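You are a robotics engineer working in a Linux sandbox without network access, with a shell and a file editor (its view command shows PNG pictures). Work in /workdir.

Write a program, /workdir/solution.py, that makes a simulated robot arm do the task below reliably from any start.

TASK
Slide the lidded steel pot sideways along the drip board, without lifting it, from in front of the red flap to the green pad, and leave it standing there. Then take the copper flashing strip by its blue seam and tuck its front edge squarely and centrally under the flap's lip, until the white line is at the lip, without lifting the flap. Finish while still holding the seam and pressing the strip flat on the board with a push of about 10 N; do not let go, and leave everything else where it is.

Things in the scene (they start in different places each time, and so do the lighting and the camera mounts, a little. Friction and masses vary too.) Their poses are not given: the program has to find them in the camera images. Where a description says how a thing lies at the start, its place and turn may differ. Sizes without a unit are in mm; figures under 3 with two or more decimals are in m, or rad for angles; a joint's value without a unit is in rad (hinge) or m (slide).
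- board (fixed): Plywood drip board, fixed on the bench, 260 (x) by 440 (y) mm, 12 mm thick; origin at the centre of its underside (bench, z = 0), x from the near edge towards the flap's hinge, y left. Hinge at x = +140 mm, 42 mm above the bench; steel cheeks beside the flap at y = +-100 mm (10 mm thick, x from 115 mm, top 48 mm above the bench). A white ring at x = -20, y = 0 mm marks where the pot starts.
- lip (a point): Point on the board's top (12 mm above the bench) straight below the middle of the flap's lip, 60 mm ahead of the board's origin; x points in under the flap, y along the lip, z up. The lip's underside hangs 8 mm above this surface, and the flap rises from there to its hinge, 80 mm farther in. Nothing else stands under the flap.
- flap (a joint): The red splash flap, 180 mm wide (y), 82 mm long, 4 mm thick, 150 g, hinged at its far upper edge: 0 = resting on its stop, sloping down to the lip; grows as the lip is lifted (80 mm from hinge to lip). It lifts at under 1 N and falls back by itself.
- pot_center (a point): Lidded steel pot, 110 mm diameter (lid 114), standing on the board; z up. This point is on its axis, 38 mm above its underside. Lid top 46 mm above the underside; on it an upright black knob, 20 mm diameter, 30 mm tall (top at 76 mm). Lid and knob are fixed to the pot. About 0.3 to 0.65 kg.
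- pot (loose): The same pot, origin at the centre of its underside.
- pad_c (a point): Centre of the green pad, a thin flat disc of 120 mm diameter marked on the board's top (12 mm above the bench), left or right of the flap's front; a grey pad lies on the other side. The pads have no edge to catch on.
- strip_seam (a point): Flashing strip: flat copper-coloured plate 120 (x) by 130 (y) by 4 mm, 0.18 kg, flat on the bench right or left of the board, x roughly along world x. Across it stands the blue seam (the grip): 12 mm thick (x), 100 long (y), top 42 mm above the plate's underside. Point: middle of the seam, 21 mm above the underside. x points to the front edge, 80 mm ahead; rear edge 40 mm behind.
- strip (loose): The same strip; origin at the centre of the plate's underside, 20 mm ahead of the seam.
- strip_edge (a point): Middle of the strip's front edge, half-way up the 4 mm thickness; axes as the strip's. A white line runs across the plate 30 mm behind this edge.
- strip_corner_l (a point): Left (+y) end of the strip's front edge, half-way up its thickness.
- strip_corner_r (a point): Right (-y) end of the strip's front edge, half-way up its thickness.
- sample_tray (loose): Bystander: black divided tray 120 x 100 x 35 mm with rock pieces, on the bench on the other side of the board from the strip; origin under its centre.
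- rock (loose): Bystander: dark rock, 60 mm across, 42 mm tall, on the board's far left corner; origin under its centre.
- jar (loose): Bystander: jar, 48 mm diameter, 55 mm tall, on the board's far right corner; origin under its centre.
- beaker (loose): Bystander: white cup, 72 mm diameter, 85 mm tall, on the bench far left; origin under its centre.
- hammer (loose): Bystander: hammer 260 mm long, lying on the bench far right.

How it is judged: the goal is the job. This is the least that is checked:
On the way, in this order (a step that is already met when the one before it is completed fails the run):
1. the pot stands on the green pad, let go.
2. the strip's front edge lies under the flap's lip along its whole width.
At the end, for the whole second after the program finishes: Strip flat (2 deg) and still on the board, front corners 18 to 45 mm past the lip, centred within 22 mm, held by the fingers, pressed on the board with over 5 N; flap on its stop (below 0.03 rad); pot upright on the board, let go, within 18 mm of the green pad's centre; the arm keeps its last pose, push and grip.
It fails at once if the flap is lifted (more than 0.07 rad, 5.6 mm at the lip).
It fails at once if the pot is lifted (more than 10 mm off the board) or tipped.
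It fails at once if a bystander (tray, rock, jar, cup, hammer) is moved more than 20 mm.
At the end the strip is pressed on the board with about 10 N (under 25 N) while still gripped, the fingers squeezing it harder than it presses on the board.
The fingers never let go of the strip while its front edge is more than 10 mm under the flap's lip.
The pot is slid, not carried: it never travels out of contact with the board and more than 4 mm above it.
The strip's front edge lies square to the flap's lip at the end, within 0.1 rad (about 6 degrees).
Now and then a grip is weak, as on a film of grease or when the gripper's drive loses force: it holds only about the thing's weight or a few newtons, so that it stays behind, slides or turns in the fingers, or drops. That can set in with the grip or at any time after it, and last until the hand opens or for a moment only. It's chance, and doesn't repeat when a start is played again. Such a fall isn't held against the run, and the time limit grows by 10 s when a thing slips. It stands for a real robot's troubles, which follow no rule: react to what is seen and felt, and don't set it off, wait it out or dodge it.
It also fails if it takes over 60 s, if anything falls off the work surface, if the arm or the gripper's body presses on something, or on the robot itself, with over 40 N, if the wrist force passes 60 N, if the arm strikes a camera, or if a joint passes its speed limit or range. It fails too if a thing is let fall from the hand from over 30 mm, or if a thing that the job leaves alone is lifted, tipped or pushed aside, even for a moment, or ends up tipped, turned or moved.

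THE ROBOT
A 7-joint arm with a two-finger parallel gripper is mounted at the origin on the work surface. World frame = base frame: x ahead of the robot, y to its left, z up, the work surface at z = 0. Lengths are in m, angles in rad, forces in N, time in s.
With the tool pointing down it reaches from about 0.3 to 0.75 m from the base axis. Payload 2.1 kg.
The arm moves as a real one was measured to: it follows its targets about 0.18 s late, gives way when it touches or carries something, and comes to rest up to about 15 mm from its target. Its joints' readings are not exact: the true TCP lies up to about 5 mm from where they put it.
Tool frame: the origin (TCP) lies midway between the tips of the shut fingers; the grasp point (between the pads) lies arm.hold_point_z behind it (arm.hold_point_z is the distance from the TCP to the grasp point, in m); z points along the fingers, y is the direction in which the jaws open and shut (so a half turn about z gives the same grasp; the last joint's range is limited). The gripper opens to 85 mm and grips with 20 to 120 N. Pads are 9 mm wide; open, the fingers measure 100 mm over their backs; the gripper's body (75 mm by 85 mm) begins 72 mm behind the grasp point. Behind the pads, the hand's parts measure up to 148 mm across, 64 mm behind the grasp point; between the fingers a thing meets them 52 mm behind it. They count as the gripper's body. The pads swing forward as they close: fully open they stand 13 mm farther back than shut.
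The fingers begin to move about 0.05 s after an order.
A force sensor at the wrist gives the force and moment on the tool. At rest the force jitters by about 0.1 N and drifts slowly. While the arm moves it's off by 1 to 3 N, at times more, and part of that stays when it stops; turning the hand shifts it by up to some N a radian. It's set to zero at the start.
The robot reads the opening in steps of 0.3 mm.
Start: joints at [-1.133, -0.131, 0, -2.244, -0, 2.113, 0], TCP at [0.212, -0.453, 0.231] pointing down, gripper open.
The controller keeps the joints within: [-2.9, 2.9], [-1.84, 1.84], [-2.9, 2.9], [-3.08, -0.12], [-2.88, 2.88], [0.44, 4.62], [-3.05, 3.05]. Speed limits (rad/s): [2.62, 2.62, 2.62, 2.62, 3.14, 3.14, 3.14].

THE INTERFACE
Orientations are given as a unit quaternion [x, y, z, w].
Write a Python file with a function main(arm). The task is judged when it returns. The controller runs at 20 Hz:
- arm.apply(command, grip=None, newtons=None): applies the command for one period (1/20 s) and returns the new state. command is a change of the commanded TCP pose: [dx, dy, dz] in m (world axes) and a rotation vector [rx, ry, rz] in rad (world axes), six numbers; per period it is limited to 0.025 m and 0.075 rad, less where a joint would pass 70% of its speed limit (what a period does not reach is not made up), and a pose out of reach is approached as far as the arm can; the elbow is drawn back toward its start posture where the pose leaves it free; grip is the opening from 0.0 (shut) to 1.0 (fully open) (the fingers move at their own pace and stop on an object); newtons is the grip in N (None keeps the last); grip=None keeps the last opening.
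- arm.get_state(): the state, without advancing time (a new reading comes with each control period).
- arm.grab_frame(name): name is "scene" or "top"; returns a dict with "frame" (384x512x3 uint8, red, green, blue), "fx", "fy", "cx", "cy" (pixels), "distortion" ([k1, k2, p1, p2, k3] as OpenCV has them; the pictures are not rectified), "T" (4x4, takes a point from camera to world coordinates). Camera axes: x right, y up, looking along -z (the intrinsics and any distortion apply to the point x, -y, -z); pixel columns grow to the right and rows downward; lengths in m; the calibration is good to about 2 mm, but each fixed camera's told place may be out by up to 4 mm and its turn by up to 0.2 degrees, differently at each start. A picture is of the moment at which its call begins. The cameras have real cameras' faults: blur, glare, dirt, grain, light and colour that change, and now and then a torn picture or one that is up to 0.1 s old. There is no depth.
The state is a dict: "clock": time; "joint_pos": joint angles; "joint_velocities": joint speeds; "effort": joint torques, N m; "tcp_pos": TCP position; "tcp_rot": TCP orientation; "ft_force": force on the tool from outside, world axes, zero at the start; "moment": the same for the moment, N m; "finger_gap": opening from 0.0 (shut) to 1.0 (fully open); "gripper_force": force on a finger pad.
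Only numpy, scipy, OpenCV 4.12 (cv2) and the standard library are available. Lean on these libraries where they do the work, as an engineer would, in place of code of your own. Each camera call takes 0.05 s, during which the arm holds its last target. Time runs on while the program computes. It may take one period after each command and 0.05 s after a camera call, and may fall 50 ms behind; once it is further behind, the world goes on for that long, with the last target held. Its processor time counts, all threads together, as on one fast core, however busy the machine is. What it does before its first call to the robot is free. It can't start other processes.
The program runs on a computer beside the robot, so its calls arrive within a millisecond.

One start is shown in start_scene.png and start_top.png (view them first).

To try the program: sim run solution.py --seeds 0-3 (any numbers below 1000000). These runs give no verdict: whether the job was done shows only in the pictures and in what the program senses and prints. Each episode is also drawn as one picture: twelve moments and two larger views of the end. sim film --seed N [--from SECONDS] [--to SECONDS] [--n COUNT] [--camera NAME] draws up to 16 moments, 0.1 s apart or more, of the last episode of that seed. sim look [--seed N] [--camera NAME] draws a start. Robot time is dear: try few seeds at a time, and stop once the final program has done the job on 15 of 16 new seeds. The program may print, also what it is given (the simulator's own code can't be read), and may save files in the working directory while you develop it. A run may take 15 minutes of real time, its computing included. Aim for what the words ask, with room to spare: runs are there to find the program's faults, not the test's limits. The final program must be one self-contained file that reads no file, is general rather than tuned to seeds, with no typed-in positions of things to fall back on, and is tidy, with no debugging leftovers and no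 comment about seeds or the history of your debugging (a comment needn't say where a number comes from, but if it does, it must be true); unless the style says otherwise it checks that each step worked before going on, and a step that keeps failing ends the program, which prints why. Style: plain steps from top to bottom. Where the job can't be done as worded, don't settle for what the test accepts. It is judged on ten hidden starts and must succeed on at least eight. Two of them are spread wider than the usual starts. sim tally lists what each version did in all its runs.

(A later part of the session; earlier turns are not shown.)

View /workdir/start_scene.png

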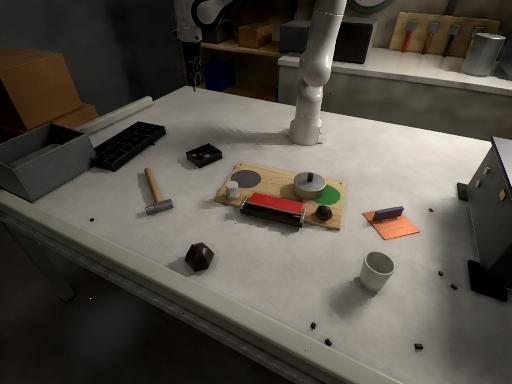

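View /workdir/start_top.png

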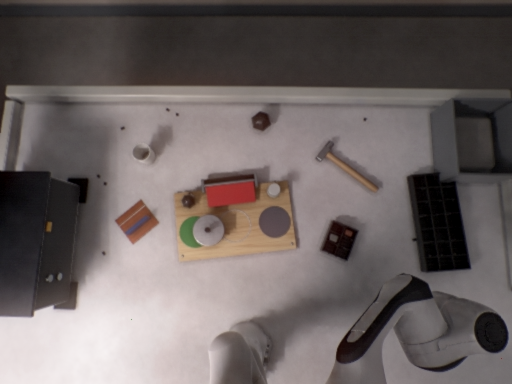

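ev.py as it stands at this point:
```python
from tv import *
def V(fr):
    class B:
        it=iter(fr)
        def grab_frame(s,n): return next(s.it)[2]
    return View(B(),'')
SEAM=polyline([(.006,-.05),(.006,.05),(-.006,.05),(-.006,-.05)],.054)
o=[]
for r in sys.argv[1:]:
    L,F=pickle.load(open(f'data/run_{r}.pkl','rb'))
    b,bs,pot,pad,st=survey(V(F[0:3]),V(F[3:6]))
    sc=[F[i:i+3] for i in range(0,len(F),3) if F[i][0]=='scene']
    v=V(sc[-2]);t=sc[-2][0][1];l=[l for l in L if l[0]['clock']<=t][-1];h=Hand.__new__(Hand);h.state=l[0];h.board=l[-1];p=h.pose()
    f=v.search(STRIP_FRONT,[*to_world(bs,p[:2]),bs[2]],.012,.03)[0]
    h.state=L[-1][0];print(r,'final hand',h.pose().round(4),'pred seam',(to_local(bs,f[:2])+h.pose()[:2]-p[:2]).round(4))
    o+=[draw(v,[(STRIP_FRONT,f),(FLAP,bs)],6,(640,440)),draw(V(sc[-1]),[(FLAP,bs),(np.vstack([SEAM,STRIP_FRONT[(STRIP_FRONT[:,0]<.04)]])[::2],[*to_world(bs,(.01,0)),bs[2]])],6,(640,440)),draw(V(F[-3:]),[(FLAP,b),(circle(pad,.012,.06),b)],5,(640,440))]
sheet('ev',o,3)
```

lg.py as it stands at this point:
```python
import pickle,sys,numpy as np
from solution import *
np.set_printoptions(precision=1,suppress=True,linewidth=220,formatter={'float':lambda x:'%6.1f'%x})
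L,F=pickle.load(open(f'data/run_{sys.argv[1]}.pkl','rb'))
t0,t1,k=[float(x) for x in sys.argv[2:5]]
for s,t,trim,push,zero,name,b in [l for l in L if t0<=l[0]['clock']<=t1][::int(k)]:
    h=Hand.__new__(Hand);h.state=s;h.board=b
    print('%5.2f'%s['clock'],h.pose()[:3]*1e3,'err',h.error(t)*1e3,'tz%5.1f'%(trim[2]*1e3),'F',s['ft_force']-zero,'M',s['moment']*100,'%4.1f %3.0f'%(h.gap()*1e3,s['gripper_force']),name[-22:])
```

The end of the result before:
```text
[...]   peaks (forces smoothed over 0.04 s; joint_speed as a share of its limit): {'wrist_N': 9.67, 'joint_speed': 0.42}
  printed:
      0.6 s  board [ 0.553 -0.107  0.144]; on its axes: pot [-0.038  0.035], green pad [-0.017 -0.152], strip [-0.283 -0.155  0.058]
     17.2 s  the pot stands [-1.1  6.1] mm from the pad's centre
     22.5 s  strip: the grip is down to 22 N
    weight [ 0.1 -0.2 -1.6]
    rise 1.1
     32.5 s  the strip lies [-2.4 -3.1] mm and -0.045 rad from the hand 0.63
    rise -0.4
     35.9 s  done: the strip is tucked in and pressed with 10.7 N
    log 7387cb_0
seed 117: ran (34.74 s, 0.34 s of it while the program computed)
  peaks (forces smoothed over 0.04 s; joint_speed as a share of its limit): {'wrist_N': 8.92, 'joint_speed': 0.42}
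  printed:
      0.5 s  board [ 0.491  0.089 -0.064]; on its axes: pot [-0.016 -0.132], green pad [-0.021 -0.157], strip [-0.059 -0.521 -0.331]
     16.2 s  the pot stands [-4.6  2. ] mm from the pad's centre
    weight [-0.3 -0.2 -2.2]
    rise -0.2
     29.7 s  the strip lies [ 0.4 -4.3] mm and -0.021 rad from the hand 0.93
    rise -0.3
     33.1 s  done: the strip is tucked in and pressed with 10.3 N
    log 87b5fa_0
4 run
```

```bash
cd /workdir; python3 ev.py 3125d7_0 e4f598_0 7387cb_0 87b5fa_0; python3 lg.py 3125d7_0 22 35 3 | cut -c1-190
```

View /workdir/pics/ev.png

```text
3125d7_0 final hand [1.2600e-02 3.0000e-04 2.4900e-02 1.5704e+00] pred seam [0.01   0.0004]
e4f598_0 final hand [ 0.011   0.0018  0.0244 -1.5708] pred seam [0.0101 0.0001]
7387cb_0 final hand [ 0.0125  0.0028  0.0252 -1.5746] pred seam [ 0.0102 -0.0002]
87b5fa_0 final hand [ 0.0095  0.0047  0.0242 -1.5709] pred seam [0.0099 0.0004]
22.03 [-120.6  367.7   12.9] err [  -0.7   -0.1   -0.9   -0.3    3.7   -3.0] tz -2.0 F [  -0.3   -0.3    0.9] M [  -5.9   -6.4   -2.0]  9.6  71 trip/grasp/set_fingers
22.18 [-120.6  367.7   12.9] err [  -0.7   -0.1    2.1   -0.3    3.7   -3.0] tz -2.4 F [  -0.4   -0.2    0.8] M [  -4.2   -5.1   -1.4]  9.6  71 carry_strip/move
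22.33 [-120.6  367.7   12.9] err [  -0.7   -0.1    9.6   -0.3    3.7   -3.0] tz -2.4 F [  -0.4   -0.2    0.8] M [  -4.1   -2.9   -0.6]  9.6  71 carry_strip/move
22.48 [-120.3  367.9   13.7] err [  -1.1   -0.2   17.7   -0.9    4.6   -2.9] tz -0.8 F [  -0.1   -0.2   -2.1] M [  -6.0    4.1    0.0]  9.6  70 carry_strip/move
22.63 [-120.2  367.9   19.4] err [  -1.2   -0.2   18.3   -0.3    4.5   -2.8] tz  2.7 F [  -0.2   -0.5   -2.1] M [  -8.4    5.4   -0.7]  9.6  70 carry_strip/move
22.78 [-120.0  367.7   31.0] err [  -1.4    0.0    8.0    0.7    4.5   -2.7] tz  5.3 F [  -0.4   -0.5   -1.2] M [  -8.6    5.9   -0.9]  9.6  70 carry_strip/wait
22.93 [-119.7  367.8   39.1] err [  -1.7   -0.1   -0.1    0.5    5.6   -2.7] tz  4.8 F [  -0.2    0.0   -1.0] M [  -7.6    5.4   -0.7]  9.6  70 carry_strip/wait
23.08 [-120.0  367.4   39.3] err [  -1.3    0.3   -0.3    1.8    4.1   -2.7] tz  3.2 F [   0.0   -0.2   -1.8] M [  -8.3    6.8    0.4]  9.6  70 carry_strip/wait
23.23 [-120.3  367.1   39.1] err [  -2.4    0.8   -0.1    2.7    3.1  -22.5] tz  2.4 F [   0.0    0.0   -1.8] M [  -9.3    6.2    0.1]  9.6  70 carry_strip/move
23.38 [-121.2  367.2   38.7] err [  -8.5    1.3    0.3    1.9    1.0 -108.2] tz  1.9 F [   0.2   -0.1   -1.9] M [  -9.7    1.1    0.4]  9.6  70 carry_strip/move
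23.53 [-126.6  367.6   36.3] err [ -14.4    1.6    2.7    2.8   -6.2 -178.9] tz  2.1 F [  -0.1   -0.5   -1.6] M [  -9.3   -2.8   -1.1]  9.6  70 carry_strip/move
23.68 [-138.1  369.0   33.1] err [ -15.9    0.4    5.9    7.7  -12.6 -209.4] tz  3.9 F [  -0.7   -0.4   -1.5] M [  -7.5    2.0   -1.7]  9.6  70 carry_strip/move
23.83 [-151.8  371.2   34.1] err [ -13.9   -2.1    4.9    7.2   -7.6 -195.7] tz  6.7 F [   0.7    0.9   -1.4] M [  -1.7    7.1   -1.3]  9.6  70 carry_strip/move
23.98 [-163.6  370.6   38.3] err [  -9.1   -2.0    0.7    4.7   -1.7 -137.4] tz  8.4 F [  -0.3    0.1   -1.8] M [  -0.3   10.9   -1.5]  9.6  70 carry_strip/move
24.13 [-170.4  367.2   41.1] err [  -3.4    0.4   -2.1    3.2    0.3  -51.7] tz  8.1 F [  -0.1    0.3   -1.6] M [  -4.5   11.9   -1.5]  9.6  70 carry_strip/move
24.28 [-171.8  364.2   40.6] err [  -2.4   -2.4   -1.6    2.9    1.0  -12.9] tz  7.1 F [   0.0   -0.2   -1.3] M [  -4.0    8.4   -2.0]  9.6  70 carry_strip/move
24.43 [-171.6  360.9   38.1] err [  -3.5  -11.2    0.9    3.7    1.9   -5.3] tz  6.6 F [  -0.3   -0.1   -1.9] M [   0.5    7.1   -0.8]  9.6  70 carry_strip/move
24.58 [-172.3  352.6   36.2] err [  -4.0  -21.2    2.8    4.7    1.4    3.0] tz  7.4 F [   0.1    0.8   -2.1] M [   4.4    7.6    0.1]  9.6  70 carry_strip/move
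24.73 [-172.0  335.8   36.5] err [  -5.0  -28.0    2.5    4.6    0.1   21.1] tz  8.8 F [  -0.4    1.8   -1.0] M [   4.2    8.3   -0.8]  9.6  70 carry_strip/move
24.88 [-171.0  311.1   38.4] err [  -6.4  -31.6    0.6    3.6   -1.0   23.1] tz  9.7 F [   0.2   -0.2   -1.2] M [   1.4    5.7   -1.2]  9.6  70 carry_strip/move
25.03 [-170.8  281.6   39.5] err [  -6.9  -33.8   -0.5    2.5   -2.3   15.3] tz  9.8 F [   0.9    0.4   -1.5] M [  -1.8    5.6   -0.9]  9.6  70 carry_strip/move
25.18 [-172.2  250.0   39.0] err [  -5.8  -36.4    0.0    1.7   -3.9    9.6] tz  9.6 F [   0.4    1.5   -3.0] M [  -3.1    7.4   -1.4]  9.6  70 carry_strip/move
25.33 [-173.8  216.9   38.2] err [  -4.4  -38.8    0.8    0.4   -5.6    7.2] tz  9.7 F [   0.0   -0.1   -2.9] M [  -1.7    9.1   -0.9]  9.6  70 carry_strip/move
25.48 [-174.3  182.6   38.3] err [  -4.0  -39.5    0.7   -2.5   -6.9    7.9] tz 10.1 F [   0.4    1.2   -1.3] M [  -4.0    7.5   -1.1]  9.6  70 carry_strip/move
25.63 [-174.4  148.0   39.2] err [  -3.8  -38.4   -0.2   -6.8   -7.7    9.8] tz 10.3 F [   0.1   -0.7   -1.4] M [  -6.6    8.7   -1.4]  9.6  70 carry_strip/move
25.78 [-174.6  114.4   39.7] err [  -1.0  -15.6   -0.7   -5.5   -5.5    6.8] tz 10.1 F [   0.1   -1.1   -2.5] M [ -23.5    5.8   -1.0]  9.0  75 put_strip_down/wait
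25.93 [-176.7   97.8   40.5] err [   3.0    0.7   -1.5   -5.8   -2.5    4.4] tz  9.7 F [  -0.1   -1.8   -1.9] M [ -25.5   10.7   -1.9]  9.0  75 put_strip_down/wait
26.08 [-178.5  100.9   41.3] err [   4.4   -2.6   -2.3   -7.4    1.3   -5.8] tz  8.4 F [  -0.3    1.3    0.1] M [  -5.8    9.6   -2.0]  9.0  75 put_strip_down/press
26.23 [-179.9  104.2   41.4] err [   5.4   -6.1   -2.4   -7.7    2.5  -14.8] tz  5.8 F [  -0.3    1.7   -0.1] M [   0.0   10.8   -1.4]  9.0  75 put_strip_down/press
26.38 [-178.6  101.8   41.5] err [   4.4   -3.6   -2.5   -7.6    2.6   -8.2] tz  3.2 F [  -0.0    1.3   -0.0] M [  -5.7    9.4   -1.3]  9.0  75 put_strip_down/press
26.53 [-176.6   98.2   41.2] err [   2.8    0.3   -2.2   -6.7    3.3    0.1] tz  0.5 F [  -0.2    1.0    0.4] M [  -9.4    5.9   -0.8]  9.0  75 put_strip_down/press
26.68 [-176.5   97.5   39.5] err [   2.8    1.0   -0.5   -4.8    3.0   -0.5] tz -2.0 F [  -0.3    1.1   -0.0] M [  -7.8    8.0   -0.7]  9.0  75 put_strip_down/press
26.83 [-177.5   98.4   36.6] err [   3.7   -0.0    2.4   -2.8    1.9   -4.8] tz -4.6 F [  -0.1    1.0    0.3] M [  -4.0    8.6   -1.4]  9.0  75 put_strip_down/press
26.98 [-177.3   98.3   33.7] err [   3.5    0.1    5.3   -0.9    1.5   -5.4] tz -7.2 F [  -0.2    1.1    0.0] M [  -4.5    8.3   -1.2]  9.0  75 put_strip_down/press
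27.13 [-175.4   97.7   31.2] err [   1.7    0.9    7.8    0.7    1.8   -3.0] tz -9.8 F [  -0.2    1.2    0.2] M [  -6.0    6.1   -1.1]  9.0  75 put_strip_down/press
27.28 [-174.0   97.6   28.6] err [   0.3    1.2   10.4    2.2    1.8   -2.3] tz-12.5 F [  -0.3    1.2    0.1] M [  -5.2    6.6   -1.4]  9.0  75 put_strip_down/press
27.43 [-172.6   98.5   27.3] err [  -1.2    0.4   11.7    1.6    5.4   -3.4] tz-14.0 F [  -0.4    1.0    2.5] M [  -1.3    3.3   -1.3]  9.0  75 put_strip_down/press
27.58 [-172.2   98.9   27.1] err [  -1.6    0.1   11.9    1.1    6.5   -3.6] tz-14.9 F [  -0.8    0.7    3.1] M [   0.9   10.1    0.1]  9.0  75 put_strip_down/press
27.73 [-172.2   98.9   27.1] err [  -1.6    0.1   11.9    0.9    6.4   -3.5] tz-15.5 F [  -0.7    0.7    3.3] M [   3.0    6.8   -0.3]  9.0  75 put_strip_down/press
27.88 [-172.2   98.9   27.1] err [  -1.6    0.1   11.9    0.8    6.3   -3.4] tz-14.2 F [  -0.6    0.7    3.6] M [   3.6    4.2    0.1]  9.0  75 let_go/wait
28.03 [-172.2   98.9   27.1] err [  -1.6    0.1   11.9    0.7    6.3   -3.3] tz-11.8 F [  -1.0    0.7    3.6] M [   0.8   13.2    0.0]  9.0  75 let_go/wait
28.18 [-172.1   99.0   27.1] err [  -1.7    0.0   -0.1    0.5    6.4   -3.3] tz  0.9 F [  -0.3    1.1    2.0] M [  -4.1    7.6   -1.5] 15.1   0 let_go/set_fingers
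28.33 [-172.6   98.9   27.0] err [  -1.2    0.0    0.1    1.0    4.7   -3.5] tz  0.9 F [  -0.2    0.9    2.1] M [  -4.4    7.2   -1.7] 37.5   0 let_go/set_fingers
28.48 [-172.9   98.6   26.9] err [  -0.9    0.3    0.2    1.3    3.6   -3.1] tz  1.0 F [  -0.1    0.9    1.9] M [  -5.5    6.6   -1.6] 42.1   0 let_go/set_fingers
28.63 [-173.1   98.3   26.8] err [  -0.7    0.5   -2.5    1.6    2.5   -2.8] tz  1.1 F [  -0.1    0.9    1.8] M [  -5.1    6.1   -1.5] 42.1   0 grip_strip/move
28.78 [-173.5   98.3   26.3] err [  -0.3    0.6   -7.0    1.9    1.4   -2.9] tz  0.8 F [  -0.2    1.0    2.1] M [  -3.7    4.6   -1.2] 42.1   0 grip_strip/move
28.93 [-175.7   97.4   23.1] err [   2.0    1.1   -5.1    4.1   -6.2   -1.0] tz -0.0 F [   0.4    0.9    1.7] M [  -3.8    6.8   -1.4] 42.1   0 grip_strip/settle
29.08 [-176.5   97.4   19.7] err [   2.8    1.1   -1.7    4.7   -9.0    0.7] tz -0.4 F [  -0.3    0.7    1.8] M [  -4.7    6.1   -0.9] 42.1   0 grip_strip/settle
29.23 [-174.8   98.3   18.6] err [   1.1    0.4   -0.6    3.0   -5.0    1.4] tz -0.1 F [   0.2    1.2    1.5] M [  -4.5    4.7   -1.8] 42.1   0 grip_strip/settle
29.38 [-173.8   98.7   18.9] err [  -0.0    0.0   -0.9    1.8   -2.4    1.9] tz -0.0 F [  -0.1   -0.1    0.2] M [  -4.6    4.8   -1.8] 42.1   0 trip/grasp/set_fingers
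29.53 [-173.6   98.9   19.0] err [  -0.2   -0.1   -1.0    1.3   -1.7    2.1] tz -0.2 F [  -0.2   -0.0    0.1] M [  -4.5    4.6   -2.5] 21.2   0 trip/grasp/set_fingers
29.68 [-169.3  101.5   25.2] err [  -4.8   -2.2   -7.2   -5.4   12.5    2.3] tz -1.0 F [   0.7    0.4    1.1] M [   8.2   -9.2   -1.0]  9.6  68 trip/grasp/set_fingers
29.83 [-169.8  101.1   24.1] err [  -4.3   -1.9   -5.8   -4.6   10.6    2.5] tz -4.3 F [  -3.7   -0.7   13.9] M [ -42.9   68.6   -2.6]  9.6  71 carry_strip/move
29.98 [-169.8  101.1   24.1] err [  -4.3   -1.9   -0.9   -4.7   10.5    2.5] tz -7.1 F [  -3.3   -1.2   13.5] M [ -59.9   52.1   -2.7]  9.6  71 carry_strip/move
30.13 [-169.8  101.1   24.2] err [  -4.3   -1.9    7.1   -4.7   10.5    2.6] tz -9.2 F [  -2.1   -0.7   11.1] M [ -46.7   22.6   -4.4]  9.6  71 carry_strip/move
30.28 [-170.0  101.0   24.5] err [  -4.1   -1.7   13.1   -4.3    8.9    2.9] tz -9.2 F [   1.4    0.4    4.3] M [ -10.4  -51.2   -0.6]  9.6  69 carry_strip/move
30.43 [-173.4   99.3   25.2] err [  -0.5   -0.5   13.8    0.4   -4.6    2.9] tz -6.9 F [   0.4    0.3    0.4] M [   0.7  -15.2   -0.3]  9.6  69 carry_strip/wait
30.58 [-177.1   97.8   26.5] err [   3.4    0.6   12.5    4.8  -17.5    2.5] tz -2.9 F [   0.2    0.3   -2.0] M [  -4.9    9.3   -1.3]  9.6  68 carry_strip/wait
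30.73 [-176.2   98.4   29.4] err [   2.4    0.1    9.6    3.1  -14.4    2.5] tz  1.5 F [   0.3   -0.1   -1.7] M [  -4.3    6.8   -1.5]  9.6  68 carry_strip/wait
30.88 [-174.0   99.5   33.5] err [   0.0   -1.1    5.5   -0.4   -6.9    3.0] tz  4.7 F [  -0.1    0.0   -1.9] M [  -4.8    5.8   -1.1]  9.6  68 carry_strip/move
31.03 [-173.1   99.6   36.6] err [  -1.5   -6.3    2.4   -1.8   -4.4    4.1] tz  6.4 F [   0.1    0.5   -1.7] M [  -1.5    6.9   -1.4]  9.6  68 carry_strip/move
31.18 [-172.2   96.7   37.8] err [  -3.3  -14.3    1.2   -1.9   -4.7    9.0] tz  7.1 F [   0.8    1.1   -1.6] M [   0.8    5.8    0.1]  9.6  68 carry_strip/move
31.33 [-172.9   87.0   37.3] err [  -3.2  -19.9    1.7   -1.1   -8.3    9.0] tz  7.6 F [  -0.0    0.4   -1.5] M [   2.7    4.9   -1.4]  9.6  68 carry_strip/move
31.48 [-173.9   69.6   37.1] err [  -2.2  -20.0    1.9    0.9  -12.5    7.4] tz  8.5 F [   0.5    0.5   -2.4] M [  -1.9    5.0   -0.7]  9.6  68 carry_strip/move
31.63 [-174.1   49.3   38.4] err [  -1.7  -17.4    0.6    2.4  -12.5    6.1] tz  9.2 F [   0.4    0.4   -1.5] M [  -8.1    7.3   -0.2]  9.6  68 carry_strip/move
31.78 [-174.0   32.2   39.9] err [  -1.6  -15.5   -0.9    1.0   -7.7    4.1] tz  9.2 F [   0.5    0.2   -1.5] M [  -8.9    5.5   -1.3]  9.6  68 carry_strip/move
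31.93 [-174.7   18.7   40.0] err [  -0.6  -13.1   -1.0   -0.3   -3.5    1.6] tz  8.6 F [   0.3   -0.1   -2.0] M [  -7.3    8.3   -0.2]  9.6  68 carry_strip/move
32.08 [-175.3    8.2   39.2] err [   0.5   -8.0   -0.2   -0.4   -2.4    0.1] tz  8.3 F [   0.2   -0.2   -1.8] M [  -9.6    8.8   -0.9]  9.6  68 carry_strip/move
32.23 [-175.0    2.4   38.9] err [   2.3   -2.7    0.0   -0.5   -1.8   -0.5] tz  8.3 F [  -0.1   -0.3   -1.7] M [ -10.5   10.4   -1.0]  9.6  68 carry_strip/move
32.38 [-174.0    1.6   39.1] err [   9.2   -2.6   -0.6   -0.8    0.5   -2.0] tz  8.3 F [  -0.0    0.1   -1.7] M [  -5.1    8.9   -1.2]  9.6  68 carry_strip/move
32.53 [-171.9    1.2   39.9] err [  20.5   -3.6   -2.1   -1.6    5.7   -4.2] tz  8.1 F [  -0.8    0.1   -2.2] M [  -3.9   16.7   -0.7]  9.6  68 carry_strip/move
32.68 [-160.7    0.4   43.8] err [  27.2   -3.5   -7.0   -2.0   19.0   -6.4] tz  6.8 F [  -0.9    0.5   -1.8] M [  -5.0   22.4   -0.5]  9.6  68 carry_strip/move
32.83 [-139.4   -1.1   45.6] err [  26.5   -1.9   -9.9    1.9   28.1   -7.2] tz  3.5 F [   0.1    0.6   -1.9] M [  -5.2   14.8   -0.4]  9.6  68 carry_strip/move
32.98 [-117.8   -2.6   41.5] err [  25.8   -0.3   -6.9    4.6   16.2   -3.1] tz -0.2 F [   0.6   -0.2   -1.3] M [  -4.2   10.6   -0.9]  9.6  68 carry_strip/move
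33.13 [ -96.9   -3.4   34.9] err [  23.9    0.7   -1.4    6.3    3.9   -0.6] tz -1.8 F [   0.7   -0.7   -1.2] M [  -5.0    6.0   -0.9]  9.6  68 carry_strip/move
33.28 [ -77.9   -2.9   30.9] err [  20.0    0.7    1.8    7.1   -0.7   -0.8] tz -1.0 F [  -0.2    0.4   -2.3] M [  -5.6    4.4   -1.4]  9.6  68 carry_strip/move
33.43 [ -62.6   -1.2   30.9] err [  14.3   -0.4    1.3    5.6   -1.0   -1.4] tz  0.6 F [  -0.2    0.0   -1.9] M [  -3.5    4.2   -1.6]  9.6  68 carry_strip/move
33.58 [ -52.2   -0.2   32.3] err [   7.2   -0.6   -0.3    3.5   -0.5   -1.4] tz  1.5 F [   0.4    0.4   -1.4] M [  -3.3    2.6   -0.2]  9.6  68 carry_strip/move
33.73 [ -47.7   -0.4   32.5] err [   2.7    0.1   -0.5    2.4   -1.0   -1.0] tz  1.6 F [   0.1    0.1   -1.7] M [  -5.6    3.1   -1.4]  9.6  68 carry_strip/settle
33.88 [ -47.6   -0.4   31.4] err [   2.7    0.1    0.6    1.6   -2.8   -0.7] tz -0.2 F [  -0.6   -0.2   -0.1] M [  -5.9    7.6   -1.6]  9.6  68 tuck_strip/press
34.03 [ -48.3   -0.0   30.2] err [   3.3   -0.3    1.8    0.7   -5.2   -1.1] tz -2.9 F [  -0.5   -0.1    0.0] M [  -5.6    6.9   -1.4]  9.6  68 tuck_strip/press
34.18 [ -48.4    0.0   28.4] err [   3.4   -0.4    3.6    0.2   -8.2   -0.9] tz -5.5 F [  -0.2   -0.1    0.0] M [  -4.8    6.3   -1.1]  9.6  68 tuck_strip/press
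34.33 [ -47.7   -0.1   26.4] err [   2.7   -0.2    5.6   -0.2   -9.8   -0.1] tz -8.0 F [  -1.3   -0.2    3.3] M [  -9.8   44.4   -3.1]  9.6  69 tuck_strip/press
34.48 [ -46.3    0.1   26.5] err [   1.3   -0.3    5.5   -1.2   -6.5    0.5] tz -8.7 F [  -1.0   -0.3    3.4] M [ -16.4   45.0   -4.2]  9.6  68 tuck_strip/press
34.63 [ -45.4    0.3   26.6] err [   0.4   -0.4    5.4   -2.1   -3.3    0.9] tz -9.2 F [  -0.9   -0.3    3.6] M [ -21.0   49.9   -3.1]  9.6  68 tuck_strip/press
34.78 [ -45.1    0.4   26.6] err [   0.1   -0.4    5.4   -2.8   -2.4    1.2] tz -8.2 F [  -0.9   -0.4    3.4] M [ -23.8   49.1   -3.5]  9.6  68 put_strip_down/settle
34.93 [ -45.1    0.4   26.6] err [   0.0   -0.4    5.4   -3.4   -2.2    1.5] tz -5.9 F [  -1.0   -0.4    3.6] M [ -28.4   48.7   -2.0]  9.6  68 let_go/wait
```

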